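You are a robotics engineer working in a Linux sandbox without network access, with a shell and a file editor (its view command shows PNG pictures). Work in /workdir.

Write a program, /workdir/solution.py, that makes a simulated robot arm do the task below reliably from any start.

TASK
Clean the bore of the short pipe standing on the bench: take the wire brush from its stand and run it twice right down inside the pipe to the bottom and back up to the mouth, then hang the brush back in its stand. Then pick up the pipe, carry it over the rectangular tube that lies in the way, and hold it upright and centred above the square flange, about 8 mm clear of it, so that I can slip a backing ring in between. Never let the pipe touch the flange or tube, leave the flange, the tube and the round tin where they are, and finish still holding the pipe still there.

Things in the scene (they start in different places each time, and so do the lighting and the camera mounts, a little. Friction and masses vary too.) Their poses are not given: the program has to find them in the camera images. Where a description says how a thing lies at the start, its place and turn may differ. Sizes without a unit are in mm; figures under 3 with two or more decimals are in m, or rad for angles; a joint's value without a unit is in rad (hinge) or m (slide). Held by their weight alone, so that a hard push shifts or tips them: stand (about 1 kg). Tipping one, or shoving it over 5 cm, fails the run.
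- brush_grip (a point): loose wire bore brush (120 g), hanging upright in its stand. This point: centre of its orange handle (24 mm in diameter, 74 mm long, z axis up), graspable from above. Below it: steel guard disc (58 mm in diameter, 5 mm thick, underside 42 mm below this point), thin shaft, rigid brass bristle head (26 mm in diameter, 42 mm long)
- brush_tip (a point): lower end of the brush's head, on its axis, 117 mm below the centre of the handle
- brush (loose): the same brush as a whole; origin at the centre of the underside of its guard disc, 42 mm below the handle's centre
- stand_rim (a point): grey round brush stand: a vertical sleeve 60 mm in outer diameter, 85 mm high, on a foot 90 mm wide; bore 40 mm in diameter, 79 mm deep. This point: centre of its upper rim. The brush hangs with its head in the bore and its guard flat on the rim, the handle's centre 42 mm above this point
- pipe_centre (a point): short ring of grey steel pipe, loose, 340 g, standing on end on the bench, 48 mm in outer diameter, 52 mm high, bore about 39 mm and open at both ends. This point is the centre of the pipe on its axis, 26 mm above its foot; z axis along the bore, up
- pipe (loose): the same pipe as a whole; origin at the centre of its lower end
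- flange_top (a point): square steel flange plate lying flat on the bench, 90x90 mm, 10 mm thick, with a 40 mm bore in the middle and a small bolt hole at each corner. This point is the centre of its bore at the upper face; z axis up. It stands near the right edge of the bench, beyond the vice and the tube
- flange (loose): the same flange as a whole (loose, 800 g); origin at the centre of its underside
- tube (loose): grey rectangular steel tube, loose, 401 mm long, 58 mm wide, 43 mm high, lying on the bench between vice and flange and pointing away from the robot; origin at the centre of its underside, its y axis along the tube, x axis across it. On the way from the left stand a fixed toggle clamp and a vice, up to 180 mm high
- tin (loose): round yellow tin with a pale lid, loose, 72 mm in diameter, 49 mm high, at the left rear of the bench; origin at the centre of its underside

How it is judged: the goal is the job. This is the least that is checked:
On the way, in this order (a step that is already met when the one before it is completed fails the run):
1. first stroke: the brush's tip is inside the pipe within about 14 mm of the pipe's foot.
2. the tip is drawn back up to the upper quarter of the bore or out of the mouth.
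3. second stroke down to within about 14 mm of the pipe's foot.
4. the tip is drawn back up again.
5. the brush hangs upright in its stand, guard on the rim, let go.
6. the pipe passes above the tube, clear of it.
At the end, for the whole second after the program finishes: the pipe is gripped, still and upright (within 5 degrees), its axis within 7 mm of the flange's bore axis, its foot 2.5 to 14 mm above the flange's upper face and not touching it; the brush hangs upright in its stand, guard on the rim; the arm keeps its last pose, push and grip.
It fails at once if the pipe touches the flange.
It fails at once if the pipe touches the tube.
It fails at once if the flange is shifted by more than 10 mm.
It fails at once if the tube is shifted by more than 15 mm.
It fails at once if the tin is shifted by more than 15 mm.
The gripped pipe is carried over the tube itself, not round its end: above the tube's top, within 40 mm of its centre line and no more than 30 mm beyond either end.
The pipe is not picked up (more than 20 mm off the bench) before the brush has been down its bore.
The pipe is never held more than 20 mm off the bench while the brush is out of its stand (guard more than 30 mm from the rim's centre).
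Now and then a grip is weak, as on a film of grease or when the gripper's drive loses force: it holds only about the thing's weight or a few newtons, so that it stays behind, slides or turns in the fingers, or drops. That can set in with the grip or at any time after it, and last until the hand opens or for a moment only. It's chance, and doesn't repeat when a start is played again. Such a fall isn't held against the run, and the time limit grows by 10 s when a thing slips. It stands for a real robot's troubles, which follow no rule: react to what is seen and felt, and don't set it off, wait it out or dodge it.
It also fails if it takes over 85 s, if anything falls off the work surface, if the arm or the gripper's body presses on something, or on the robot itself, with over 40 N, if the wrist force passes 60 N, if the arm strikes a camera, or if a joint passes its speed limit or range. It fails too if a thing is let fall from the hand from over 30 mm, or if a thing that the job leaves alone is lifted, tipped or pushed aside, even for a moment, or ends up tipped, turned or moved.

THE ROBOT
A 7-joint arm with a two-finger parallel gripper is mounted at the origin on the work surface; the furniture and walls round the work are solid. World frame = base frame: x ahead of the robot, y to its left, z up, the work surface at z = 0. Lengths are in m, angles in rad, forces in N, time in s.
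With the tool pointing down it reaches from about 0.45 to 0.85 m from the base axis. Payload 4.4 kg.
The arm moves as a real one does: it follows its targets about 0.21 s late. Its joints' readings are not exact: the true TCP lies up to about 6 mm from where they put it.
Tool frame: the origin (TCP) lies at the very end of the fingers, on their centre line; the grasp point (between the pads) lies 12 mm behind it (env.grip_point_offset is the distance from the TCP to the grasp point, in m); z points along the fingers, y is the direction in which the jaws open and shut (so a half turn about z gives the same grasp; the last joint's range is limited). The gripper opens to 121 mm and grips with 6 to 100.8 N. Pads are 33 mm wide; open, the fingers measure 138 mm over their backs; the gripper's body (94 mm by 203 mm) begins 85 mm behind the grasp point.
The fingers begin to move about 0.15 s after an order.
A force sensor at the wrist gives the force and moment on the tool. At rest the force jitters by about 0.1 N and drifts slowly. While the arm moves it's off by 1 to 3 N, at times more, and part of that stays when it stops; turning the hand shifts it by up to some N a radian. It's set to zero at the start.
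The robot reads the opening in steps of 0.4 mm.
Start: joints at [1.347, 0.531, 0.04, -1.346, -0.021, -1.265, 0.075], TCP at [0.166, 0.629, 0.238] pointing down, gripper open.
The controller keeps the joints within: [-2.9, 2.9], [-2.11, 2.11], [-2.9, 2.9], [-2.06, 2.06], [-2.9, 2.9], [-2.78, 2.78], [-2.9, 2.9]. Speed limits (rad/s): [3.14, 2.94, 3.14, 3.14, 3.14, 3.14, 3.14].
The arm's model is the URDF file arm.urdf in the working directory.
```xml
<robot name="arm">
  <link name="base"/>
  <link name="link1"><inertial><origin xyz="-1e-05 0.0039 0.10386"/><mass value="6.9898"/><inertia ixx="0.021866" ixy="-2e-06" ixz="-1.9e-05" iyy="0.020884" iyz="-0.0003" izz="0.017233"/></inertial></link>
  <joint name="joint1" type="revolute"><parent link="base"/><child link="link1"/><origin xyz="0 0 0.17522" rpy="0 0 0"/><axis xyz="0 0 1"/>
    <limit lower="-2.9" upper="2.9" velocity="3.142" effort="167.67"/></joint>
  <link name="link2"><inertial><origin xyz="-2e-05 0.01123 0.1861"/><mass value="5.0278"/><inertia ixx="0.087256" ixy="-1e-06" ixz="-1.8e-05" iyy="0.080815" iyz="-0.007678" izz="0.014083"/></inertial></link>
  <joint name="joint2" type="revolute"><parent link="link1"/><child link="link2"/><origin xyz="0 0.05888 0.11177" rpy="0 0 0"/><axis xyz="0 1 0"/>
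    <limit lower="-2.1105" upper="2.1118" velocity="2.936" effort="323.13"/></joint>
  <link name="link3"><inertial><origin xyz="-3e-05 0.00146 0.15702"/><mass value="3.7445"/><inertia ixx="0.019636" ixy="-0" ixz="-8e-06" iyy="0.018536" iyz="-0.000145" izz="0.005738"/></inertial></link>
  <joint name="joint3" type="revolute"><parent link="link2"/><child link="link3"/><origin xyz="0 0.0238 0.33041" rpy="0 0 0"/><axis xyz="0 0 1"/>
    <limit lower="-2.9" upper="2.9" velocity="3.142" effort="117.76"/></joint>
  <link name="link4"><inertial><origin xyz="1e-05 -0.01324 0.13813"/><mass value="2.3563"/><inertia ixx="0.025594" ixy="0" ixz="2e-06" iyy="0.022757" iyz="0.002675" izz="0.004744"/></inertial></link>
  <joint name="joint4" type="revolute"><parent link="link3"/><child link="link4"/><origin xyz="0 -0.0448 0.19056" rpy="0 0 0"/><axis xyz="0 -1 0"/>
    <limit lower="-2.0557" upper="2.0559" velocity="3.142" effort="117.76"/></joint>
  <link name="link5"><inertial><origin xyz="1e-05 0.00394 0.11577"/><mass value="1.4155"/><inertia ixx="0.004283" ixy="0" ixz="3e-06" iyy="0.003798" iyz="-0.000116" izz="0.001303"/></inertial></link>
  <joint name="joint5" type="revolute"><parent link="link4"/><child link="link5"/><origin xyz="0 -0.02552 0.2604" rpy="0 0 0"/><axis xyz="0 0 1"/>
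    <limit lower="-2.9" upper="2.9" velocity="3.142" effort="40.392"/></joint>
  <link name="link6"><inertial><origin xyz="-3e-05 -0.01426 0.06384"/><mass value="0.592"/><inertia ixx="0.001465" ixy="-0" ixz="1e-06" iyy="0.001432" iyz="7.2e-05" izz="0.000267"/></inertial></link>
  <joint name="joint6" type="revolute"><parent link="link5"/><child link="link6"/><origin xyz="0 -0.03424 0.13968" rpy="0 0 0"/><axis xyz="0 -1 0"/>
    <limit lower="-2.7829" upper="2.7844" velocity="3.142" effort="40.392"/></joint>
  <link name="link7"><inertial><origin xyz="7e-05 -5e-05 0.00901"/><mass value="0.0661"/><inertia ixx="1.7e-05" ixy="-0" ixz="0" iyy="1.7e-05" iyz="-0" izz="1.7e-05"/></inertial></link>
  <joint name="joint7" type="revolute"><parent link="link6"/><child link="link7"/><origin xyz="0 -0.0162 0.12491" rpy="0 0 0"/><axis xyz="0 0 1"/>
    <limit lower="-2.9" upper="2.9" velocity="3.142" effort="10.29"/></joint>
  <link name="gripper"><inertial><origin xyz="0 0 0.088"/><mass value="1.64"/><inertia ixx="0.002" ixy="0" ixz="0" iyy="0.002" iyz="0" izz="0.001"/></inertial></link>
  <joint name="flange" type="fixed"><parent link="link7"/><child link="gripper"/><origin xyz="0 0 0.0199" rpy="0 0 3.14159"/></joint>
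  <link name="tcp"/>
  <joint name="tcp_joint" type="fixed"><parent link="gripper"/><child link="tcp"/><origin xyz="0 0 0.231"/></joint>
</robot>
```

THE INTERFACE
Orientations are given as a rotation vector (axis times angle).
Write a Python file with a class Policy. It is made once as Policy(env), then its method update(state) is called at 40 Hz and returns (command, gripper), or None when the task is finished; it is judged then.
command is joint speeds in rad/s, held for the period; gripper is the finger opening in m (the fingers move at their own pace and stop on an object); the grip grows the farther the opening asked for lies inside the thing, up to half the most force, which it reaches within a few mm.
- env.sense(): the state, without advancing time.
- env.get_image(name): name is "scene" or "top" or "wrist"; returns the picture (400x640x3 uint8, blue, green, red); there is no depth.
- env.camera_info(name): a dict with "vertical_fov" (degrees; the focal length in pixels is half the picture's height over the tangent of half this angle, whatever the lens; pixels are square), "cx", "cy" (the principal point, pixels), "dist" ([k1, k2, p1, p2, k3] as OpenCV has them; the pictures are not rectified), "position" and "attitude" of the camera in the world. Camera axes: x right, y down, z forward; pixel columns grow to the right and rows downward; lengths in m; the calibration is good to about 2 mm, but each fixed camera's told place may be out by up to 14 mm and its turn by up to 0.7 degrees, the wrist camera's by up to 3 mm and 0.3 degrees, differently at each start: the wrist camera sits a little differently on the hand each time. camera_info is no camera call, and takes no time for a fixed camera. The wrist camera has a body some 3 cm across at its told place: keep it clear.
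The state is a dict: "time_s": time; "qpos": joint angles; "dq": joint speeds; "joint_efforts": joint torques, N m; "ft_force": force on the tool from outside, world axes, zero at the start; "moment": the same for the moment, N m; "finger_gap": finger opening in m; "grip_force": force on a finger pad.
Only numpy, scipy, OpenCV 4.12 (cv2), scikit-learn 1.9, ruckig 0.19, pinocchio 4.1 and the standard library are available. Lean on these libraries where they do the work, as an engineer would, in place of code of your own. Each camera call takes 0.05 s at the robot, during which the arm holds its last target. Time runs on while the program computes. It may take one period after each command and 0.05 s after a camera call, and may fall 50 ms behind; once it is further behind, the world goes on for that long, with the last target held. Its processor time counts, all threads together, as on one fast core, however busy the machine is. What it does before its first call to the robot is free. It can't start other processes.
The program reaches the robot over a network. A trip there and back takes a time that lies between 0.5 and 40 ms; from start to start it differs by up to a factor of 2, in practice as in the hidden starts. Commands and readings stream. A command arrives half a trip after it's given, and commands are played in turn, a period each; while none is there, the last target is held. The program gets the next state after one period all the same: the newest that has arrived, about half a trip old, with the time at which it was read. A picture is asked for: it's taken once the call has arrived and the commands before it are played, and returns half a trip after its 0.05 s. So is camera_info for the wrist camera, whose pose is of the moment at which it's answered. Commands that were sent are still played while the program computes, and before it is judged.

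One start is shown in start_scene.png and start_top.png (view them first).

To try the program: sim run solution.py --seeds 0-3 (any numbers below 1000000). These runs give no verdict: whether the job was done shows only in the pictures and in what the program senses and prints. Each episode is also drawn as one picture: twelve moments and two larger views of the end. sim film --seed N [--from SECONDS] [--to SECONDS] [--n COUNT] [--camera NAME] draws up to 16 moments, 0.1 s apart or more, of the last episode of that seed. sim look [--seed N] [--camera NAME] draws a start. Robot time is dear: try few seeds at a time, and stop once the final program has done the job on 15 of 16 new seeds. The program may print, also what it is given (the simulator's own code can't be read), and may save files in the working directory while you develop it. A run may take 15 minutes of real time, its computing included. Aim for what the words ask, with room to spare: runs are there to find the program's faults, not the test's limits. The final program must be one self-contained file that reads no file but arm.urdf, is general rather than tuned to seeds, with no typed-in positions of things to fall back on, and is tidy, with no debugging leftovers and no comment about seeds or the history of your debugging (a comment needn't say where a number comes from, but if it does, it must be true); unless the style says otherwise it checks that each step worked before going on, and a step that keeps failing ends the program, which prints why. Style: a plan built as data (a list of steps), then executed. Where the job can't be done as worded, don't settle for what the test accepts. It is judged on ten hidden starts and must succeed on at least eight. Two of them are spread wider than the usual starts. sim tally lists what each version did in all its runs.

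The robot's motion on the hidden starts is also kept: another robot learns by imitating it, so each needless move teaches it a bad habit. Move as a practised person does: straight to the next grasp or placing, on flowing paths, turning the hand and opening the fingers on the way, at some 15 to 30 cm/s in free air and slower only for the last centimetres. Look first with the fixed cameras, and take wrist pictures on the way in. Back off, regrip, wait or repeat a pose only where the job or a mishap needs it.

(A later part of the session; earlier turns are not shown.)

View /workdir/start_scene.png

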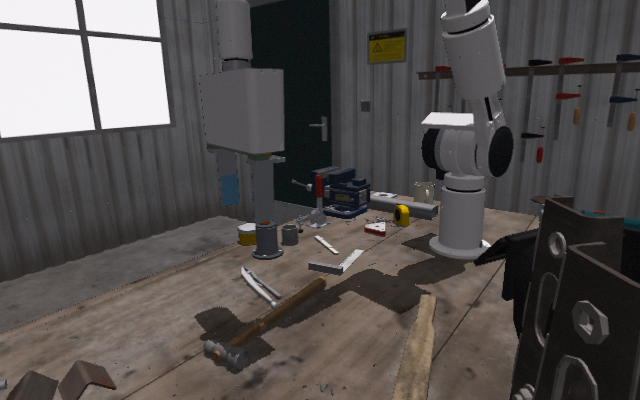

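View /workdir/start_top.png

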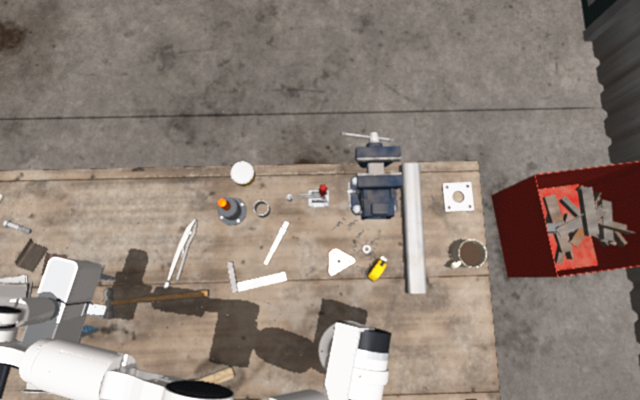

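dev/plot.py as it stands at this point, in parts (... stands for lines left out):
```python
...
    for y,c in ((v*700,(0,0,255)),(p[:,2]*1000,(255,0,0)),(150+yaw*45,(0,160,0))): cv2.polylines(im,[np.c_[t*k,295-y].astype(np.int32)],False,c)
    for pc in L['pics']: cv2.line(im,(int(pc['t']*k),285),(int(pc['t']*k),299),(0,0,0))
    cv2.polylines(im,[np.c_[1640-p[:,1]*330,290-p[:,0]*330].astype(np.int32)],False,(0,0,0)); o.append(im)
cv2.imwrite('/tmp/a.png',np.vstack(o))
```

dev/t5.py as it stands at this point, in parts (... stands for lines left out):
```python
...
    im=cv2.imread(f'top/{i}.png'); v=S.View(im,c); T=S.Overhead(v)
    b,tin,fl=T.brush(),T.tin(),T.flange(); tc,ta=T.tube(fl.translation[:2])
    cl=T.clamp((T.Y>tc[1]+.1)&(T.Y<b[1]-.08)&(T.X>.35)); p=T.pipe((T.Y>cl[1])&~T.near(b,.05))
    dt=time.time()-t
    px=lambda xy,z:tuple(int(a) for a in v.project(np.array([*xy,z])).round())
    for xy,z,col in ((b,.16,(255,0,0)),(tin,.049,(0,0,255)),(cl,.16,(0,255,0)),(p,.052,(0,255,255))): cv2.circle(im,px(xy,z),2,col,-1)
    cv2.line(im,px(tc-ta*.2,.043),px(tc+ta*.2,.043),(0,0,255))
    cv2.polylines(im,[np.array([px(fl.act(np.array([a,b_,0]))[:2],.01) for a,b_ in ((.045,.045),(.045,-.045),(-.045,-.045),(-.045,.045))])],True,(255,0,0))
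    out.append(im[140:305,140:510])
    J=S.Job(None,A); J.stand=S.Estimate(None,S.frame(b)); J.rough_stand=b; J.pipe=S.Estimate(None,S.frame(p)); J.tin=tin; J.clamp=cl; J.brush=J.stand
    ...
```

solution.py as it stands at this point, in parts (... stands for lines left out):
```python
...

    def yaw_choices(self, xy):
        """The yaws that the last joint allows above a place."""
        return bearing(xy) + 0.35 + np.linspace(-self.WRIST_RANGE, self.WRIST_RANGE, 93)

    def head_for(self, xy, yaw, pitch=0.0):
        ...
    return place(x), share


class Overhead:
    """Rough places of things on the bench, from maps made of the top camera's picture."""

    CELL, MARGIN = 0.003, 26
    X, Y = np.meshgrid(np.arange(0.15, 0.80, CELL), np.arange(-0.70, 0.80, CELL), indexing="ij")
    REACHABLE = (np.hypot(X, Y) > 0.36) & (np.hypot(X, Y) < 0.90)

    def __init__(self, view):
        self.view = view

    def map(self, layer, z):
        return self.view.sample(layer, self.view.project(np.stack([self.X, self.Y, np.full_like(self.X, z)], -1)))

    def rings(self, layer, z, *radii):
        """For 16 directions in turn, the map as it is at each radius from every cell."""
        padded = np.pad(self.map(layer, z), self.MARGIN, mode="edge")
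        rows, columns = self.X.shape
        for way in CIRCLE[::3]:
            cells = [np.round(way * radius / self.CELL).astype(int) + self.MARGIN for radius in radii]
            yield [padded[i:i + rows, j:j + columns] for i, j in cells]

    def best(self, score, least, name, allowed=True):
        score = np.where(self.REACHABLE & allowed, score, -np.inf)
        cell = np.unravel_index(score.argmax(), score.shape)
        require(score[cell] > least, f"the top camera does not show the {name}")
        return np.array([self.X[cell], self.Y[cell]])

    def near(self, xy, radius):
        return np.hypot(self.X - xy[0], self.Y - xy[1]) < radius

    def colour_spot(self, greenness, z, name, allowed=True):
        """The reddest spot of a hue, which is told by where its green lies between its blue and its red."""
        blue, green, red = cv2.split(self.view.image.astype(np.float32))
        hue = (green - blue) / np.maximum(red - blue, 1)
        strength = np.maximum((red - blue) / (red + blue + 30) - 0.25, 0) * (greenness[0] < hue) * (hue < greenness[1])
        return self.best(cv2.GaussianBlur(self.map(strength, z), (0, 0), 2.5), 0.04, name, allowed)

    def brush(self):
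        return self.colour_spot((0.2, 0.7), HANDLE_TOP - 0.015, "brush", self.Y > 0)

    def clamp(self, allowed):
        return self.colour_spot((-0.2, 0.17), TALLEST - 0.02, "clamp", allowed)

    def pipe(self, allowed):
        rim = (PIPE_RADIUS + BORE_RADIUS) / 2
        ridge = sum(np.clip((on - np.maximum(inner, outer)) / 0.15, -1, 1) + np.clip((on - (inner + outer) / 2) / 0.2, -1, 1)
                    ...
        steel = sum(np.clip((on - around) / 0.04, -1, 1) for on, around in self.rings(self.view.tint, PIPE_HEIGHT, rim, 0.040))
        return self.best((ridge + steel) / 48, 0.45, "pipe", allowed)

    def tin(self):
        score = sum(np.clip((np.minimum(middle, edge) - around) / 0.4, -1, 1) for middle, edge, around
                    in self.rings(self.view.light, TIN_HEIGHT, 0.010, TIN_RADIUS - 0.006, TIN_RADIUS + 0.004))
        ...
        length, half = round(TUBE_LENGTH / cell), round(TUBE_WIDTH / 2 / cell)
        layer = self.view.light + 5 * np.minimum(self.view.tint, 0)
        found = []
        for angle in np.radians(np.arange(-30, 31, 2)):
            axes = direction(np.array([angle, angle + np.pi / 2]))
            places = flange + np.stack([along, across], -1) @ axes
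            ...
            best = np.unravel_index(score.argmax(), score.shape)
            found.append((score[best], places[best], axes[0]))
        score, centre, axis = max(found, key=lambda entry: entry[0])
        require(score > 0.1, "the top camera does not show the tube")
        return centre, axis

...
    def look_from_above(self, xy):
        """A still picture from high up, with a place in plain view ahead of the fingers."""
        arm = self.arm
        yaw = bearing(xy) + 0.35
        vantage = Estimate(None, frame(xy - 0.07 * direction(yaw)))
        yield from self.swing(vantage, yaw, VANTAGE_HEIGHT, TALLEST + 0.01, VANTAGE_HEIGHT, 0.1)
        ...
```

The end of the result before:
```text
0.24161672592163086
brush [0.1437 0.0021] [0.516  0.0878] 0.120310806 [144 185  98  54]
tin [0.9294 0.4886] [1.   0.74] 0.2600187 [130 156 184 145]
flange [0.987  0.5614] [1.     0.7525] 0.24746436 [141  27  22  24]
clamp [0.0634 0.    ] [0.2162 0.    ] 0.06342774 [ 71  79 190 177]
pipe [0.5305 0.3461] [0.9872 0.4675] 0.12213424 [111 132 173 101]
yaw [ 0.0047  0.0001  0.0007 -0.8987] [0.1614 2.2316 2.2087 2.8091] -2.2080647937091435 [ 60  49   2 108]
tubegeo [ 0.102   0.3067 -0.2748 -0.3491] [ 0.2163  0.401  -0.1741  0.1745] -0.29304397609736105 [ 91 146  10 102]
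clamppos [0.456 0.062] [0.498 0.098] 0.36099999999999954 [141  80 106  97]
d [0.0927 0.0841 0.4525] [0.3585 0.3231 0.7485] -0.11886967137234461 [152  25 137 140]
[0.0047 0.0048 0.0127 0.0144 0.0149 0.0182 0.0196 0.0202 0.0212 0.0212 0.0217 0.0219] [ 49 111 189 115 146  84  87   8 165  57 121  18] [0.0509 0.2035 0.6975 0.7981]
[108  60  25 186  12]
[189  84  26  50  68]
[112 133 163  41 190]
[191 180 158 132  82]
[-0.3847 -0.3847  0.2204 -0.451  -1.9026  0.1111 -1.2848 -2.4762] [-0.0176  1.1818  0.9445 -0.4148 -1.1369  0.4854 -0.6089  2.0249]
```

```bash
cd /workdir/dev; sed -i 's/return bearing(xy) + 0.35 + np.linspace/return bearing(xy) - 0.2 + np.linspace/; s/yaw = bearing(xy) + 0.35/yaw = bearing(xy)/' ../solution.py; cat >> t5.py <<'E'

tg=np.array(rec['tubegeo']); sel=[111,132,173,101,49,189,115,146,144,71,112,191]+list(np.argsort(-tg[:,2])[:3])+list(np.argsort(tg[:,3])[:2])+list(np.argsort(tg[:,1])[:2])+list(np.argsort(-tg[:,3])[:1])
print(sel); print(np.array(rec['pipe'])[sel[:4]])
cv2.imwrite('/tmp/a.png',cv2.resize(np.vstack([np.hstack([out[j] for j in sel[i:i+4]]) for i in range(0,20,4)]),None,fx=1.35,fy=1.35,interpolation=cv2.INTER_CUBIC))
E
python3 t5.py | tail -12
```

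View /tmp/a.png

```text
clamppos [0.456 0.062] [0.498 0.098] 0.36099999999999954 [141  80 106  97]
d [0.0927 0.0841 0.4525] [0.3585 0.3231 0.7485] -0.11886967137234461 [152  25 137 140]
[0.0048 0.007  0.0127 0.0144 0.0149 0.0158 0.0182 0.0196 0.0198 0.0202 0.0212 0.0212] [111  49 189 115 146  60  84  87  77   8 165  57] [0.0509 0.1921 0.7098 0.7648]
[108  60  25 186  12]
[189  84  26  50  68]
[112 133 163  41 190]
[191 180 158 132  82]
[111, 132, 173, 101, 49, 189, 115, 146, 144, 71, 112, 191, np.int64(23), np.int64(70), np.int64(100), np.int64(141), np.int64(169), np.int64(42), np.int64(101), np.int64(18)]
[[0.5766 0.4545]
 [0.5305 0.3873]
 [0.6091 0.4189]
 [0.5967 0.4032]]
```

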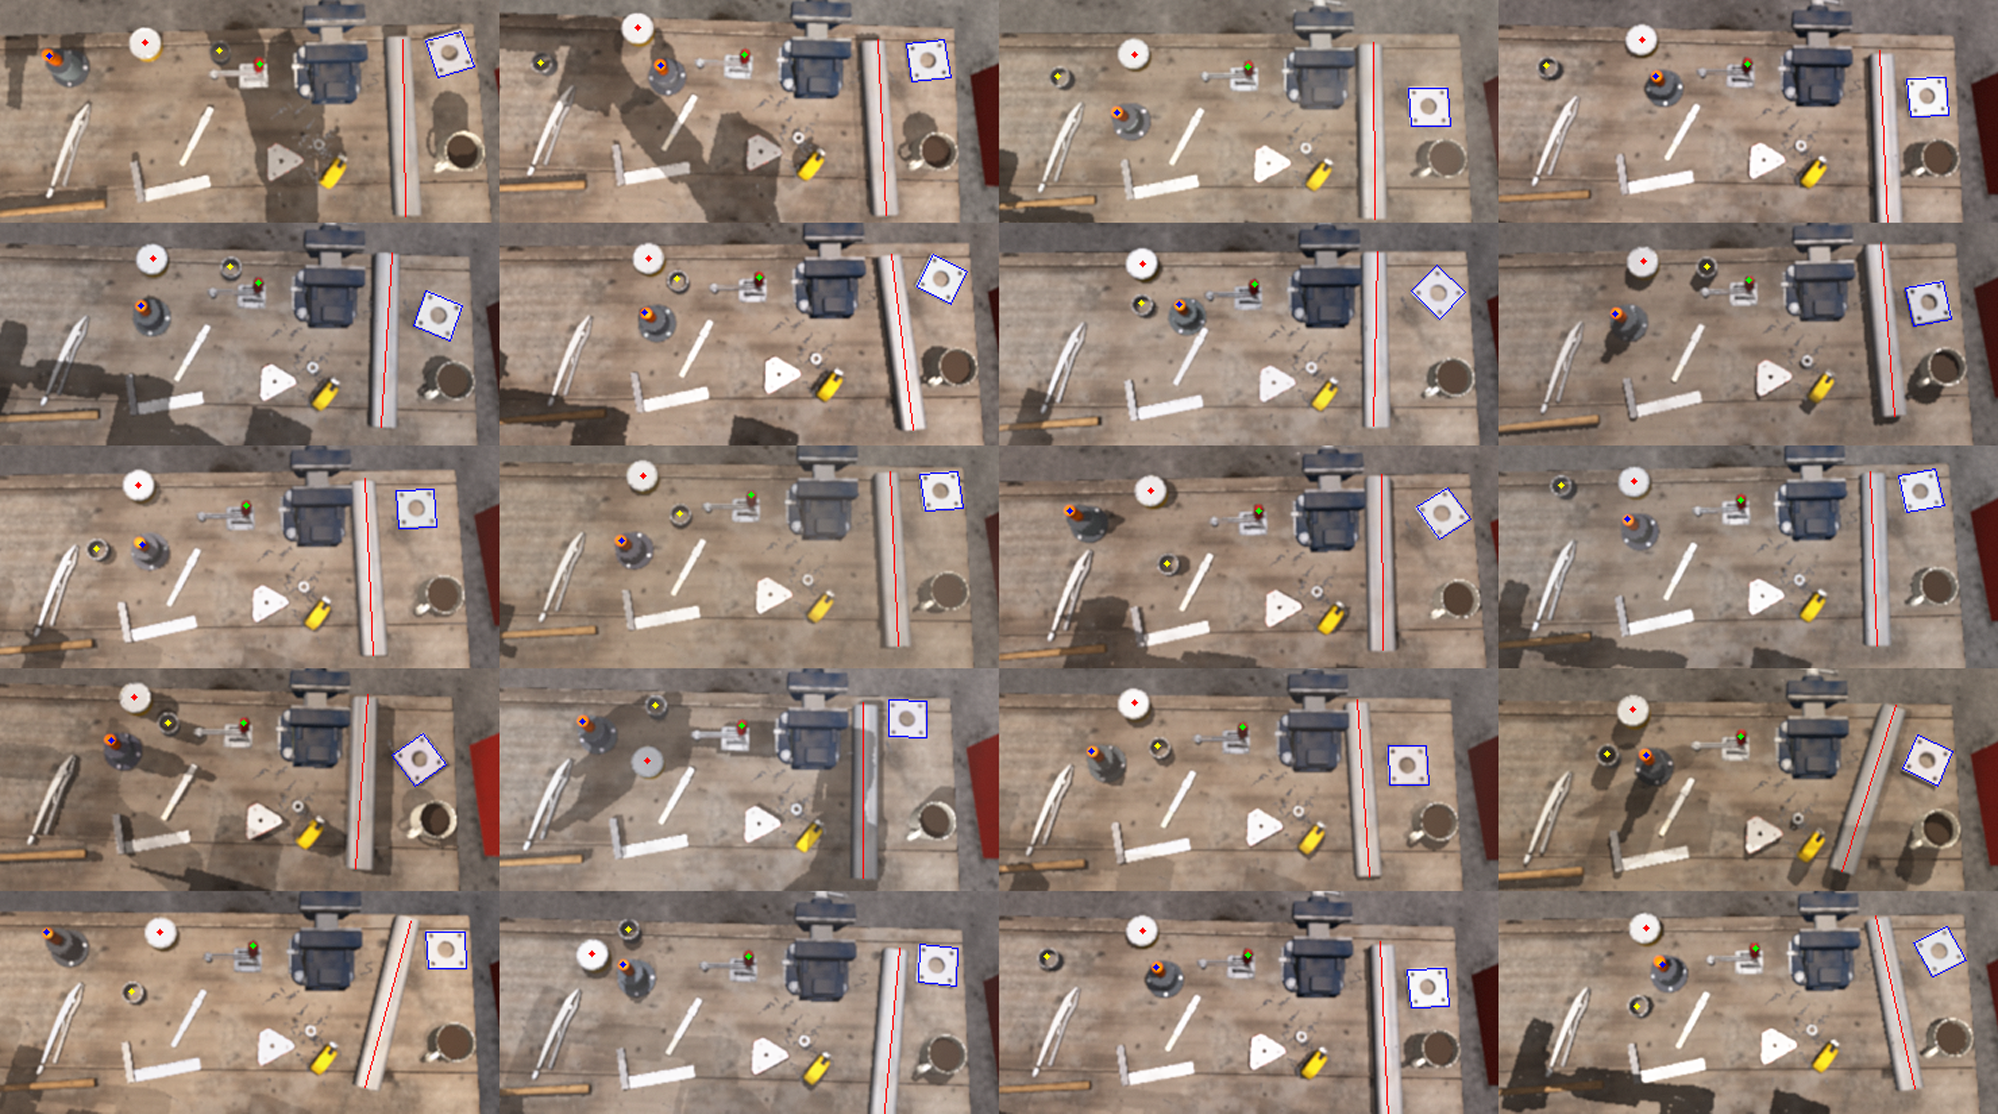

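```bash
cd /workdir; python3 - <<'E'
s=open('solution.py').read()
def between(a,b,new):
    global s
    i=s.index(a); j=s.index(b,i) if b else len(s); s=s[:i]+new+s[j:]
def rep(a,b):
    global s
    assert s.count(a)==1,(a,s.count(a)); s=s.replace(a,b)
between("class Overhead:","    def near(self",'''class Overhead:
    """Rough places of things on the bench, from maps of a picture taken from above."""

    def __init__(self, view, low=(0.15, -0.70), high=(0.80, 0.80), cell=0.003):
        self.view, self.cell, self.margin = view, cell, round(0.07 / cell)
        axes = [start + cell * np.arange(-self.margin, round((end - start) / cell) + self.margin)
                for start, end in zip(low, high)]
        self.wide_grid = np.stack(np.meshgrid(*axes, indexing="ij"), -1)
        self.x, self.y = (self.shifted(self.wide_grid[..., axis]) for axis in (0, 1))
        self.reachable = np.abs(np.hypot(self.x, self.y) - 0.63) < 0.27

    def shifted(self, wide_map, by=(0.0, 0.0)):
        i, j = np.round(np.array(by) / self.cell).astype(int) + self.margin
        rows, columns = np.array(wide_map.shape) - 2 * self.margin
        return wide_map[i:i + rows, j:j + columns]

    def wide_map(self, layer, z):
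        return self.view.sample(layer, self.view.project(np.insert(self.wide_grid, 2, z, -1)))

    def map(self, layer, z):
        return self.shifted(self.wide_map(layer, z))

    def rings(self, layer, z, *radii):
        """For 16 directions in turn, the map as it is at each radius from every cell."""
        wide_map = self.wide_map(layer, z)
        return ([self.shifted(wide_map, radius * way) for radius in radii] for way in CIRCLE[::3])

    def peak(self, score, allowed=True):
        score = np.where(self.reachable & allowed, score, -np.inf)
        cell = np.unravel_index(score.argmax(), score.shape)
        return score[cell], np.array([self.x[cell], self.y[cell]])

    def best(self, score, least, name, allowed=True):
        value, place = self.peak(score, allowed)
        require(value > least, f"the {name} is not to be seen from above")
        return place

''')
between("    def pipe(self, allowed)","    def tin(self",'''    def pipe_likeness(self):
        """How much each cell looks like the centre of a thin, pale ring of steel."""
        rim = (PIPE_RADIUS + BORE_RADIUS) / 2
        ridge = sum(np.clip((on - np.maximum(inner, outer)) / 0.15, -1, 1) + np.clip((on - (inner + outer) / 2) / 0.2, -1, 1)
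                    for inner, on, outer in self.rings(self.view.light, PIPE_HEIGHT, rim - 0.006, rim, rim + 0.006))
        steel = sum(np.clip((on - around) / 0.04, -1, 1)
                    for on, around in self.rings(self.view.tint, PIPE_HEIGHT, rim, 0.040))
        return (ridge + steel) / 48

    def pipe(self, allowed):
        likeness, candidates = self.pipe_likeness(), []
        for _ in range(5):
            _, place = self.peak(likeness, allowed)
            allowed = allowed & ~self.near(place, 0.03)
            close_up = Overhead(self.view, place - 0.005, place + 0.005, 0.001)
            candidates.append(close_up.peak(close_up.pipe_likeness()))
        value, place = max(candidates, key=lambda candidate: candidate[0])
        require(value > 0.45, "no upright pipe is to be seen from above")
        return place

''')
s=s.replace("self.X","self.x").replace("self.Y","self.y").replace("top.X","top.x").replace("top.Y","top.y")
rep("np.arange(-30, 31, 2)","np.arange(-36, 37, 2)")
rep('"the top camera does not show the tube"','"the tube is not to be seen from above"')
open('solution.py','w').write(s)
E
cd dev; sed -i 's/T\.Y/T.y/g; s/T\.X/T.x/g; s/REACHABLE/reachable/; s/b\[1\]-.08/b[1]-.05/' t5.py; python3 - <<'E'
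s=open('t5.py').read()
s=s.replace("    dt=time.time()-t","""    dt=time.time()-t
    lk=T.pipe_likeness(); al=(T.y>cl[1])&~T.near(b,.05); cs=[]
    for _ in range(5):
        _,pl=T.peak(lk,al); al=al&~T.near(pl,.03); cu=S.Overhead(v,pl-.005,pl+.005,.001); cs.append(cu.peak(cu.pipe_likeness())[0])
    rec.setdefault('pipe',[]).append(sorted(cs)[::-1][:2])""")
open('t5.py','w').write(s)
E
python3 t5.py | head -7; cd ..; cat solution.py
```

```text
0.3011322021484375
brush [0.1437 0.0021] [0.516  0.0878] 0.120310806 [144 185  98  54]
tin [0.9294 0.4886] [1.     0.7578] 0.24221998 [99 24 16 31]
flange [0.987  0.5627] [1.     0.7525] 0.24746436 [141  27  22  24]
clamp [0.0634 0.    ] [0.2162 0.    ] 0.06342774 [ 71  79 190 177]
pipe [0.5297 0.3223] [0.9838 0.4449] 0.15383774 [132 111  55 173]
yaw [ 0.0054  0.0002  0.0013 -0.8993] [0.1612 2.3473 2.2093 2.7945] -2.3414440559987884 [ 49   2 108  12]
"""Brush out a pipe, hang the brush up again and hold the pipe just above a flange."""
from collections import Counter, deque
from dataclasses import dataclass
from typing import Callable

import cv2
import numpy as np
import pinocchio as pin
import ruckig
from scipy.optimize import least_squares
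from scipy.signal import find_peaks
from scipy.spatial.transform import Rotation

cv2.setNumThreads(1)

# Things (m). Heights are above the bench, with the brush hanging in its stand.
HANDLE_RADIUS, HANDLE_FOOT, HANDLE_TOP = 0.012, 0.090, 0.164
GUARD_RADIUS, TIP_HEIGHT = 0.029, 0.010
STAND_RADIUS, STAND_HEIGHT = 0.030, 0.085
PIPE_RADIUS, BORE_RADIUS, PIPE_HEIGHT = 0.024, 0.0195, 0.052
FLANGE_HALF, FLANGE_BORE, FLANGE_HEIGHT = 0.045, 0.020, 0.010
TUBE_LENGTH, TUBE_WIDTH, TUBE_HEIGHT = 0.401, 0.058, 0.043
TIN_RADIUS, TIN_HEIGHT = 0.036, 0.049
CLAMP_ARM, CLAMP_ARM_HEIGHT, TALLEST = 0.106, 0.060, 0.180

# Hand (m, tool frame). The body has a bracket on the side away from the camera.
PAD_HALF, FINGER_THICKNESS, FINGER_LENGTH = 0.0165, 0.0085, 0.097
BODY_OUTLINE = np.array([[0.040, 0.102], [-0.040, 0.102], [-0.068, 0.030],
                         [-0.068, -0.030], [-0.040, -0.102], [0.040, -0.102]])
BODY_SIGHT_EDGE = 0.021

# The job (m).
BRUSH_GRIP_HEIGHT, BRUSH_OPENING = 0.112, 0.056
PIPE_GRIP_HEIGHT, PIPE_OPENING = 0.022, 0.068
WIDE_OPENING, FULL_SQUEEZE = 0.118, 0.008
STROKE_BOTTOM, STROKE_TOP = 0.003, PIPE_HEIGHT
RING_GAP = 0.008
VANTAGE_HEIGHT = 0.23

# Motion (m, s, N).
DT = 0.025
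TRAVEL_SPEED, LIFT_SPEED, STROKE_SPEED, CREEP_SPEED, FEEL_SPEED = 0.28, 0.22, 0.10, 0.05, 0.015
PICTURE_AGE = 0.053
SETTLING_ERROR = 0.0012
CONTACT_FORCE = 7.0


class Mishap(Exception):
    """A step did not have the effect it should have had."""


def require(condition, complaint):
    if not condition:
        raise Mishap(complaint)


def direction(angle):
    return np.stack([np.cos(angle), np.sin(angle)], -1)


def bearing(vector):
    return np.arctan2(vector[1], vector[0])


def wrap(angle):
    return (angle + np.pi) % (2 * np.pi) - np.pi


def distance(a, b):
    return float(np.linalg.norm(np.asarray(a)[:2] - np.asarray(b)[:2]))


def frame(xy, z=0.0, yaw=0.0):
    return pin.SE3(pin.utils.rotate("z", float(yaw)), np.array([xy[0], xy[1], z], float))


def leaning(angles, height):
    """A turn by a horizontal rotation vector about the point at a height on the z axis."""
    pivot = frame([0, 0], height)
    return pivot * pin.SE3(pin.exp3(np.array([angles[0], angles[1], 0.0])), np.zeros(3)) * pivot.inverse()


def transform(pose, points):
    return points @ pose.rotation.T + pose.translation


# ---------------------------------------------------------------------------- arm

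class Profile:
    """Jerk-limited motion of a few coordinates towards a goal that may change at any time."""

    def __init__(self, position, speed, acceleration):
        self.generator = ruckig.Ruckig(len(position), DT)
        self.input = ruckig.InputParameter(len(position))
        self.output = ruckig.OutputParameter(len(position))
        self.input.max_acceleration = acceleration
        self.input.max_jerk = [10 * a for a in acceleration]
        self.input.synchronization = ruckig.Synchronization.Phase
        self.speed = np.array(speed, float)
        self.reset(position)

    def reset(self, position):
        self.position, self.goal = np.array(position, float), np.array(position, float)
        self.input.current_position = list(position)
        self.input.current_velocity = self.input.current_acceleration = [0.0] * len(position)
        self.input.target_velocity = [0.0] * len(position)

    def brake(self):
        velocity = np.array(self.input.current_velocity)
        self.goal = self.position + velocity * (np.abs(velocity) / (2 * np.array(self.input.max_acceleration)) + 0.07)
        self.input.target_velocity = [0.0] * len(velocity)

    def advance(self):
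        self.input.target_position, self.input.max_velocity = list(self.goal), list(self.speed)
        self.generator.update(self.input, self.output)
        self.output.pass_to_input(self.input)
        self.position = np.array(self.output.new_position)


class Arm:
    """Steers the TCP by x, y, yaw (where the camera's side faces), pitch (about the jaws' axis) and z."""

    ELBOW_SWING, ELBOW_BEND_LIMIT, JOINT_SPEED, WRIST_RANGE = -0.45, -1.98, 1.8, 2.3

    def __init__(self):
        self.model = pin.buildModelFromUrdf("arm.urdf")
        self.data = self.model.createData()
        self.tcp_frame = self.model.getFrameId("tcp")
        self.history = deque(maxlen=40)

    def start(self, state):
        self.observe(state)
        self.q = np.array(state["qpos"])
        self.opening = state["finger_gap"]
        x, y, z = self.tcp.translation
        self.across = Profile([x, y], [TRAVEL_SPEED] * 2, [0.8] * 2)
        self.turn = Profile([bearing(self.tcp.rotation[:, 0]), 0.0], [1.3, 0.8], [3.5, 2.0])
        self.upward = Profile([z], [LIFT_SPEED], [0.9])

    def observe(self, state):
        self.state, self.time = state, state["time_s"]
        self.tcp = self.forward(state["qpos"])
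        if not self.history or self.time > self.history[-1]["time_s"]:
            self.history.append(state)

    def forward(self, q):
        pin.framesForwardKinematics(self.model, self.data, np.asarray(q))
        return self.data.oMf[self.tcp_frame].copy()

    def tcp_at(self, time):
        times = [state["time_s"] for state in self.history]
        joints = np.array([state["qpos"] for state in self.history])
        return self.forward([np.interp(time, times, joint) for joint in joints.T])

    def force(self):
        return np.mean([self.history[-i]["ft_force"] for i in range(1, min(len(self.history), 2) + 1)], 0)

    @staticmethod
    def attitude(yaw, pitch=0.0):
        return pin.utils.rotate("z", float(yaw)) @ pin.utils.rotate("y", float(pitch)) @ np.diag([1.0, -1.0, -1.0])

    @property
    def yaw(self):
        return self.turn.position[0]

    @property
    def height(self):
        return self.upward.position[0]

    def yaw_choices(self, xy):
        """The yaws that the last joint allows above a place."""
        return bearing(xy) - 0.2 + np.linspace(-self.WRIST_RANGE, self.WRIST_RANGE, 93)

    def head_for(self, xy, yaw, pitch=0.0):
        """Go straight to a place, and be done with the turning well before getting there."""
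        way = np.abs(xy - self.across.position) + 1e-9
        length = np.linalg.norm(way)
        if distance(xy, self.across.goal) > 0.04:
            self.across.speed[:] = TRAVEL_SPEED * way.max() / length
        if yaw != self.turn.goal[0]:
            self.turn.speed[0] = np.clip(abs(yaw - self.yaw) / (0.6 * length / TRAVEL_SPEED), 0.4, 1.5)
        self.across.goal, self.turn.goal = np.array(xy), np.array([yaw, pitch])

    def rise_to(self, z, speed=LIFT_SPEED, end_velocity=0.0):
        self.upward.goal, self.upward.speed = np.array([z]), np.array([speed])
        self.upward.input.target_velocity = [end_velocity]

    def still_to_go(self):
        """What is left of the commanded sideways move, with a turn counted as a length."""
        return distance(self.across.goal, self.across.position) + 0.04 * np.abs(self.turn.goal - self.turn.position).sum()

    def speed(self):
        return np.linalg.norm(self.tcp.translation - self.tcp_at(self.time - 2 * DT).translation) / (2 * DT)

    def brake(self):
        """Come to rest, and end a lift at once so that a loose thing stays low."""
        for profile in (self.across, self.turn, self.upward):
            profile.brake()
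        if self.upward.goal[0] > self.height:
            self.upward.reset([min(self.height, self.tcp.translation[2] + 0.006)])

    def recoil(self):
        """Pull the target back to just above where the lagging arm really is."""
        self.across.reset(self.tcp.translation[:2])
        self.turn.brake()
        self.upward.reset([self.tcp.translation[2] + 0.002])

    def joint_speeds(self):
        for profile in (self.across, self.turn, self.upward):
            profile.advance()
        goal = pin.SE3(self.attitude(*self.turn.position), np.r_[self.across.position, self.height])
        q = self.q.copy()
        # Swinging the elbow out lets the arm work nearer to its base.
        cramped = np.clip((self.ELBOW_BEND_LIMIT - q[3]) * 30, 0.0, 1.5)
        q[2] += DT * (np.clip(2 * (self.ELBOW_SWING - q[2]), -0.35, 0.1) - cramped)
        others = [0, 1, 3, 4, 5, 6]
        for _ in range(3):
            error = pin.log6(self.forward(q).actInv(goal)).vector
            jacobian = pin.computeFrameJacobian(self.model, self.data, q, self.tcp_frame, pin.LOCAL)[:, others]
            q[others] += np.linalg.solve(jacobian.T @ jacobian + 1e-5 * np.eye(6), jacobian.T @ error)
            q = np.clip(q, self.model.lowerPositionLimit + 0.02, self.model.upperPositionLimit - 0.02)
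        speeds = (q - self.q) / DT
        speeds /= max(1.0, np.abs(speeds).max() / self.JOINT_SPEED)
        self.q = self.q + speeds * DT
        return speeds


# ------------------------------------------------------------------------- vision

STEEL, ORANGE = 0.06, -0.30     # least step in tint from the background to a clear edge


class View:
    """A picture and the pose it was taken from."""

    def __init__(self, image, info, pose=None):
        self.image, self.pose = image, pose or self.told_pose(info)
        self.focal = image.shape[0] / 2 / np.tan(np.radians(info["vertical_fov"]) / 2)
        self.centre, self.k1 = np.array([info["cx"], info["cy"]]), info["dist"][0]
        blue, _, self.red = cv2.split(cv2.GaussianBlur(image.astype(np.float32), (0, 0), 0.6))
        # Shadows hardly change the tint: wood is negative, steel about zero, orange near -1.
        self.tint = (blue - self.red) / (blue + self.red + 10)
        self.light = cv2.log(blue + 10)
        self.clear = np.ones(image.shape[:2], np.float32)

    @staticmethod
    def told_pose(info):
        return pin.SE3(Rotation.from_rotvec(info["attitude"]).as_matrix(), np.array(info["position"], float))

    def project(self, points):
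        local = (points - self.pose.translation) @ self.pose.rotation
        ideal = local[..., :2] / local[..., 2:]
        return ideal * (1 + self.k1 * (ideal ** 2).sum(-1, keepdims=True)) * self.focal + self.centre

    def sample(self, layer, pixels, border=cv2.BORDER_REPLICATE):
        flat = pixels.reshape(len(pixels), -1, 2).astype(np.float32)
        values = cv2.remap(layer, flat, None, cv2.INTER_LINEAR, borderMode=border)
        return values.reshape(pixels.shape[:-1] + layer.shape[2:])

    def sees(self, pixels):
        return self.sample(self.clear, pixels, cv2.BORDER_CONSTANT) > 0.99

    def hide(self, points):
        """Mark what lies behind the convex hull of some points as out of sight."""
        hull = cv2.convexHull(self.project(points).round().astype(np.int32))
        cv2.fillConvexPoly(self.clear, hull, 0)
        cv2.polylines(self.clear, [hull], True, 0, 7)

    def contrast(self, inner, outer, tint_step):
        """How well pairs of pixels straddle an edge (1 is clear). With no tint step, any edge counts."""
        tint = self.sample(self.tint, inner) - self.sample(self.tint, outer)
        if tint_step:
            return tint / tint_step
        return np.hypot(tint / STEEL, (self.sample(self.light, inner) - self.sample(self.light, outer)) / 0.2)

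    def edges(self, pixels, normals, reach, tint_step):
        """Offset and contrast of the clearest edge along each normal."""
        steps = np.arange(-reach, reach + 0.01, 0.5)
        line = pixels[:, None] + steps[:, None] * normals[:, None]
        contrast = self.contrast(line - normals[:, None], line + normals[:, None], tint_step)
        near = np.abs(np.arange(len(steps)) - contrast.argmax(1)[:, None]) <= 3
        weight = near * np.maximum(contrast - 0.5 * contrast.max(1, keepdims=True), 0) + 1e-12
        return (weight * steps).sum(1) / weight.sum(1), contrast.max(1)


class WristView(View):
    """A wrist picture, with the hand's own body and fingers marked as out of sight."""

    def __init__(self, image, info, mount, tcp, gap, speed):
        super().__init__(image, info, tcp * mount)
        self.tcp, self.gap, self.speed = tcp, gap, speed
        edge = self.project(tcp.act(np.array([BODY_SIGHT_EDGE, 0.0, -FINGER_LENGTH])))
        self.clear[int(edge[1]) - 5:] = 0
        for side in (-1, 1):
            box = np.meshgrid([-PAD_HALF, PAD_HALF], side * (gap / 2 + np.array([0, FINGER_THICKNESS])), [0, -FINGER_LENGTH])
            self.hide(transform(tcp, np.stack(box, -1).reshape(-1, 3)))

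    def jaw_offset(self):
        """How far along the jaws' axis the pads appear from where they are: the camera's own error."""
        offsets = []
        for side in (-1, 1):
            tip = transform(self.tcp, np.c_[np.linspace(-0.010, 0.010, 9), np.full(9, side * self.gap / 2), np.zeros(9)])
            pixels = self.project(tip)
            inward = self.project(tip - side * 1e-3 * self.tcp.rotation[:, 1]) - pixels
            scale = np.linalg.norm(inward, axis=1)
            offset, _ = self.edges(pixels, inward / scale[:, None], 9, STEEL)
            offsets.append(-side * 1e-3 * np.median(offset / scale))
        return float(np.mean(offsets))


@dataclass
class Shape:
    """Upright walls, as points on their plan with outward normals."""
    xy: np.ndarray
    normal: np.ndarray
    low: float
    high: float
    tint_step: float = STEEL
    bore: float = 0.0

    def corners(self):
        return np.vstack([np.c_[self.xy, np.full(len(self.xy), z)] for z in (self.low, self.high)])

    def silhouette(self, eye):
        """Points of the silhouette and their normals: the foot of walls that face the eye, else the top."""
        facing = ((eye[:2] - self.xy) * self.normal).sum(1) > 0
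        points = np.c_[self.xy, np.where(facing, self.low, self.high)]
        other_end = np.where(facing, self.high, self.low)
        through = eye[:2] + (self.xy - eye[:2]) * ((other_end - eye[2]) / (points[:, 2] - eye[2]))[:, None]
        inner = np.linalg.norm(self.xy, axis=1) < self.bore + 1e-4
        keep = ~inner | (np.linalg.norm(through, axis=1) < self.bore - 0.002)
        return points[keep], np.c_[self.normal, np.zeros(len(points))][keep]


CIRCLE = direction(np.linspace(0, 2 * np.pi, 48, endpoint=False))
SIDES = np.repeat(direction(np.arange(4) * np.pi / 2), 12, 0)
SQUARE = SIDES + SIDES[:, ::-1] * [-1, 1] * np.tile(np.linspace(-0.9, 0.9, 12), 4)[:, None]
< truncated lines 345-849 >
...self.arm, self.brush
        upright = brush.pose.rotation[2, 2] > 0.999
        arm.opening = BRUSH_OPENING if upright else WIDE_OPENING
        look = lambda: self.glance(brush, self.pipe) if self.brush_hangs else None
        gate, yaw = HANDLE_TOP + 0.012, self.brush_yaw()
        yield from self.swing(brush, yaw, max(arm.height, gate), gate, gate, 0.15,
                              [(lambda: self.left_to(brush) < 0.22 and self.in_sight(brush), look)])
        if not brush.sighted:
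            yield from self.until(lambda: self.left_to(brush) < 0.02, 2.0, "the arm does not get above the brush")
            look()
            require(brush.sighted, "the wrist camera does not show the brush")
            yield from self.swing(brush, yaw, gate, gate - 0.01, gate, 0.15)
        z = brush.pose.translation[2] + BRUSH_GRIP_HEIGHT
        arrived = yield from self.lower(brush, z, z + 0.025, 0.12, 0.012, [(self.below(gate - 0.003), look)])
        require(arrived, "the fingers ran into something at the brush")
        brush.pose = frame(brush.xy, brush.pose.translation[2])
        yield from self.close_on(BrushGrip, brush)
        self.brush_hangs = False

    def bring_brush_to(self, target, rim, cues=(), spare=0.0):
        """Carry the brush's tip to just above a rim, over the stand's on the way."""
        gate = rim + 0.010 + spare - TIP_HEIGHT
        if self.left_to(target) < 0.02:
            return
        top = STAND_HEIGHT + 0.018 + spare - TIP_HEIGHT
        reach = np.clip(self.left_to(target) - 0.06, 0.02, 0.08)
        yield from self.swing(target, self.arm.yaw, top, top - 0.015, gate, reach, cues)

    def bring_brush_to_pipe(self):
        pipe, arm = self.pipe, self.arm
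        if self.left_to(pipe) < 0.02:
            yield from self.stroke_up(STROKE_TOP)
        lifted = lambda: not self.below(STAND_HEIGHT - 0.025)() and self.left_to(pipe) < 0.12
        yield from self.bring_brush_to(pipe, PIPE_HEIGHT, [(lifted, lambda: self.glance_with_brush(pipe))])
        require(pipe.sighted, "the wrist camera does not show the pipe")

    def stroke_down(self):
        arrived = yield from self.lower(self.pipe, STROKE_BOTTOM - TIP_HEIGHT, STAND_HEIGHT, STROKE_SPEED, 0.003)
        require(arrived, "the brush does not go down the bore")
        self.glance_with_brush()

    def stroke_up(self, towards):
        """Draw the tip up to the mouth, heading for the height `towards`."""
        self.arm.rise_to(self.hand_height(towards - TIP_HEIGHT), STROKE_SPEED)
        yield from self.until(lambda: not self.below(PIPE_HEIGHT - 0.005 - TIP_HEIGHT)(), 3.0, "the brush does not come up")

    def hang_brush(self):
        stand = self.stand
        yield from self.bring_brush_to(stand, STAND_HEIGHT, [(lambda: self.left_to(stand) < 0.12, self.glance_with_brush)])
        arrived = yield from self.lower(stand, 0.0, 0.008, CREEP_SPEED, 0.002)
        require(arrived or self.below(0.008)(), "the brush does not go down into its stand")
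        yield from self.let_go(PIPE_OPENING)

    def leave_brush(self):
        """Draw the hand up off the handle, and see on the way that the brush hangs in its stand."""
        self.arm.rise_to(HANDLE_TOP + 0.022)
        yield from self.until(lambda: not self.below(HANDLE_TOP - 0.025)(), 3.0, "the arm does not rise")
        self.brush_hangs = self.sees_brush_hanging(self.picture())
        require(self.brush_hangs, "the brush does not hang in its stand")

    def grasp_pipe(self):
        arm, pipe = self.arm, self.pipe
        arm.opening = PIPE_OPENING
        pipe.weight *= 0.1
        if self.left_to(pipe) > 0.008:
            gate = TALLEST - FINGER_LENGTH
            top = gate if self.left_to(pipe) < 0.03 else max(arm.height, HANDLE_TOP + 0.022)
            reach = np.clip(self.left_to(pipe) - 0.07, 0.012, 0.12) if self.left_to(self.stand) < 0.02 else 0.012
            yield from self.swing(pipe, self.pipe_yaw(), top, top - 0.012, gate, reach)
        arrived = yield from self.lower(pipe, PIPE_GRIP_HEIGHT, PIPE_GRIP_HEIGHT + 0.02, 0.10, 0.010,
                                        [(lambda: self.left_to(pipe) < 0.02, lambda: self.glance(pipe))])
        require(arrived, "the fingers ran into something at the pipe")
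        yield from self.close_on(PipeGrip, pipe)

    def carry_pipe(self):
        arm, start, error = self.arm, self.pipe.xy, self.top_camera_error()
        flange = self.flange = Estimate(FLANGE, frame(error) * self.rough_flange)
        tube, axis, normal = self.tube_centre + error, self.tube_axis, self.tube_axis[::-1] * [1, -1]
        crossing = start + (flange.xy - start) * ((tube - start) @ normal) / ((flange.xy - start) @ normal)
        via = tube + axis * np.clip((crossing - tube) @ axis, 0.04 - TUBE_LENGTH / 2, TUBE_LENGTH / 2 - 0.04)
        yaw = np.clip(arm.yaw + bearing(flange.xy) - bearing(start), bearing(normal) - 0.45, bearing(normal) + 0.45)
        # Set off while still rising, as early as the nearest tall thing ahead allows.
        top = TALLEST + 0.025
        ahead = (via - start) / distance(via, start)
        free = start[1] - (self.clamp + error)[1] - 0.06
        if (self.stand.xy - start) @ ahead > -0.02:
            free = min(free, distance(self.stand.xy, start) - 0.07)
        leave = np.clip(top - 0.03 - free * LIFT_SPEED / TRAVEL_SPEED, 0.09, top - 0.02)
        look = lambda: self.glance(flange)
        yield from self.swing(flange, yaw, top, leave, TUBE_HEIGHT + 0.02, abs((flange.xy - tube) @ normal),
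                              [(lambda: self.left_to(flange) < 0.19, look)], via)

    def hold_above_flange(self):
        arm, flange, z = self.arm, self.flange, FLANGE_HEIGHT + RING_GAP
        look = lambda: self.glance(flange)
        if not flange.sighted:
            yield from self.until(lambda: self.left_to(flange) < 0.02, 2.0, "the arm does not get above the flange")
            look()
            require(flange.sighted, "the wrist camera does not show the flange")
        arrived = yield from self.lower(flange, z, z + 0.012, CREEP_SPEED, 0.002, [(self.below(z + 0.07), look)])
        require(arrived, "the pipe ran into something above the flange")
        for _ in range(3):
            yield from self.until(lambda: arm.speed() < 0.004 and self.off_flange(z) < 0.003 or self.aim_at_flange(z),
                                  2.0, "the arm does not settle above the flange")
            if not look() and self.off_flange(z) < 0.003:
                return
        raise Mishap("the pipe keeps sliding in the fingers")

    def aim_at_flange(self, z):
        self.arm.head_for(self.hand_over(self.flange.xy), self.arm.turn.goal[0], self.pitch())
        self.arm.rise_to(self.hand_height(z) - SETTLING_ERROR, STROKE_SPEED)

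    def off_flange(self, z):
        return np.linalg.norm((self.arm.tcp * self.held.pose).translation - [*self.flange.xy, z])

    # Steps after a mishap

    def sees_brush_hanging(self, view):
        pose, share = locate(view, HANDLE, self.stand.pose, 0.012)
        if share < 0.4 or distance(pose.translation, self.stand.xy) > 0.010:
            return False
        self.brush = Estimate(HANDLE, pose, sighted=True)
        return True

    def take_stock(self):
        """Come to rest, feel whether the thing is still in the fingers, and see how it sits there."""
        self.putting_down = True
        yield from self.until(lambda: self.arm.state["grip_force"] > 0.5 and self.arm.speed() < 0.05,
                              1.5, "the fingers feel nothing")
        self.glance()

    def feel_down(self, target, rest):
        """Lower a thing that may have slid until it stands on its support."""
        if (yield from self.lower(target, rest + 0.015, rest + 0.030, CREEP_SPEED, 0.004)):
            self.glance()
            yield from self.lower(target, rest, np.inf, FEEL_SPEED, 0.001)

    def put_brush_down(self):
        """Stand a brush that is not held well in the pipe, if it is at the bore, or else hang it up."""
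        yield from self.take_stock()
        in_bore = self.left_to(self.pipe) < 0.02 and (self.below(PIPE_HEIGHT - 0.008 - TIP_HEIGHT)() or self.grip_is_weak())
        target, rim, rest = (self.pipe, PIPE_HEIGHT, -TIP_HEIGHT) if in_bore else (self.stand, STAND_HEIGHT, 0.0)
        yield from self.bring_brush_to(target, rim, spare=0.010)
        yield from self.feel_down(target, rest)
        require(self.below(rest + 0.02)(), "the brush cannot be put down")
        yield from self.let_go(BRUSH_OPENING)

    def sees_brush_in_pipe(self, view):
        self.pipe.update(view)
        pose, share = locate_leaning_brush(view, self.pipe.xy)
        if share < 0.6 or pose.rotation[2, 2] < 0.93:
            return False
        self.brush = Estimate(HANDLE, pin.SE3(pose.rotation, np.r_[self.pipe.xy, -TIP_HEIGHT]), sighted=True)
        return True

    def find_brush(self):
        """Look for the brush from where the hand is, then from above the stand and the pipe."""
        self.arm.opening = BRUSH_OPENING
        yield from self.come_up(max(self.arm.height, HANDLE_TOP + 0.03))
        if not self.stand.sighted:
            return
        for place in (None, self.stand.xy, self.pipe.xy):
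            view = self.picture() if place is None else (yield from self.look_from_above(place))
            self.brush_hangs = self.sees_brush_hanging(view)
            if self.brush_hangs or self.sees_brush_in_pipe(view):
                return
        raise Mishap("the brush has fallen over, outside its stand and the pipe")

    def put_pipe_down(self):
        """Stand a pipe that is not held well back where it was picked up."""
        yield from self.take_stock()
        if self.left_to(self.pipe) > 0.02:
            top = TALLEST + 0.025
            yield from self.swing(self.pipe, self.pipe_yaw(), top, top - 0.02, top - 0.03, 0.02)
        yield from self.feel_down(self.pipe, 0.0)
        require(self.below(0.025)(), "the pipe cannot be put down")
        yield from self.let_go(PIPE_OPENING)

    def find_pipe(self):
        """Look for the pipe where it stood, or else round the place where it left the hand."""
        arm = self.arm
        arm.opening = PIPE_OPENING
        pipe = Estimate(PIPE, self.pipe.pose)
        if self.left_to(pipe) < 0.03:
            yield from self.until(lambda: arm.state["finger_gap"] > PIPE_OPENING - 0.003, 1.5, "the fingers do not open")
            self.glance(pipe)
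        if not pipe.sighted:
            view = yield from self.look_from_above(self.last_held_at)
            maps = Overhead(view)
            pipe = Estimate(PIPE, frame(maps.pipe(maps.map(view.clear, PIPE_HEIGHT) > 0.99)))
            require(pipe.update(view), "the pipe does not stand on the bench near where it fell")
            require(pipe.xy[1] > self.clamp[1] + 0.06, "the pipe has fallen where the hand cannot get round it")
        self.pipe = pipe

    def look_from_above(self, xy):
        """A still picture from high up, with a place in plain view ahead of the fingers."""
        arm = self.arm
        yaw = bearing(xy)
        vantage = Estimate(None, frame(xy - 0.07 * direction(yaw)))
        yield from self.swing(vantage, yaw, VANTAGE_HEIGHT, TALLEST + 0.01, VANTAGE_HEIGHT, 0.1)
        yield from self.come_up(VANTAGE_HEIGHT)
        return self.picture()


# --------------------------------------------------------------------------- plan

@dataclass(frozen=True)
class Step:
    """A skill to run. After a mishap, the steps of RECOVERIES[recovery] are run and it is tried again."""
    name: str
    skill: Callable
    recovery: str = ""
    args: tuple = ()
    unless: Callable = lambda job: False
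    tries: int = 4


def empty_handed(job):
    return job.held is None


def brush_hangs(job):
    return job.brush_hangs


GRASP_BRUSH = Step("grasp the brush", Job.grasp_brush, "free brush")
BRING_BRUSH = Step("bring the brush to the pipe", Job.bring_brush_to_pipe, "regrip brush")
HANG_BRUSH = Step("hang the brush up", Job.hang_brush, "regrip brush to hang it", unless=brush_hangs)
GRASP_PIPE = Step("grasp the pipe", Job.grasp_pipe, "free pipe")
CARRY_PIPE = Step("carry the pipe over the tube", Job.carry_pipe, "regrip pipe")

PLAN = [
    Step("survey the bench", Job.survey),
    GRASP_BRUSH,
    BRING_BRUSH,
    Step("first stroke down", Job.stroke_down, "brush back to pipe"),
    Step("first stroke up", Job.stroke_up, "brush back to pipe", (STROKE_TOP,)),
    Step("second stroke down", Job.stroke_down, "brush back to pipe"),
    Step("second stroke up", Job.stroke_up, "brush back to pipe", (STAND_HEIGHT + 0.018,)),
    HANG_BRUSH,
    Step("leave the brush hanging", Job.leave_brush, "hang brush again", unless=brush_hangs),
    GRASP_PIPE,
    CARRY_PIPE,
    Step("hold the pipe above the flange", Job.hold_above_flange, "pipe back to flange"),
]

FREE_BRUSH = [Step("put the brush down", Job.put_brush_down, unless=empty_handed), Step("find the brush", Job.find_brush, tries=2)]
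FREE_PIPE = [Step("put the pipe down", Job.put_pipe_down, unless=empty_handed), Step("find the pipe", Job.find_pipe, tries=2)]
GRASP_STRAY_BRUSH = Step("grasp the stray brush", Job.grasp_brush, "free brush", unless=brush_hangs)

RECOVERIES = {
    "": [],
    "free brush": FREE_BRUSH,
    "regrip brush": [*FREE_BRUSH, GRASP_BRUSH],
    "brush back to pipe": [*FREE_BRUSH, GRASP_BRUSH, BRING_BRUSH],
    "regrip brush to hang it": [*FREE_BRUSH, GRASP_STRAY_BRUSH],
    "hang brush again": [*FREE_BRUSH, GRASP_STRAY_BRUSH, HANG_BRUSH],
    "free pipe": FREE_PIPE,
    "regrip pipe": [*FREE_PIPE, GRASP_PIPE],
    "pipe back to flange": [*FREE_PIPE, GRASP_PIPE, CARRY_PIPE],
}


class Policy:
    def __init__(self, env):
        self.arm = Arm()
        self.job = Job(env, self.arm)
        self.arm.start(env.sense())
        self.execution = self.execute(PLAN)

    def execute(self, plan):
        """Run the steps in turn, yielding once a control period."""
        agenda, failures = deque(plan), Counter()
        while agenda:
            step = self.step = agenda.popleft()
            if step.unless(self.job):
                continue
            try:
                for _ in step.skill(self.job, *step.args):
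                    yield True
                    self.job.watch_grip()
            except Mishap as mishap:
                self.arm.brake()
                failures[step.name] += 1
                if failures[step.name] == step.tries:
                    print(f"Giving up: '{step.name}' failed {step.tries} times, last because {mishap}.")
                    yield from [True] * round(0.5 / DT)
                    return
                print(f"{self.arm.time:.1f} s, '{step.name}': {mishap}; recovering.")
                agenda.extendleft(reversed([*RECOVERIES[step.recovery], step]))
        print(f"Done after {self.arm.time:.1f} s.")

    def update(self, state):
        self.arm.observe(state)
        if not next(self.execution, False):
            return None
        return self.arm.joint_speeds(), self.arm.opening
```

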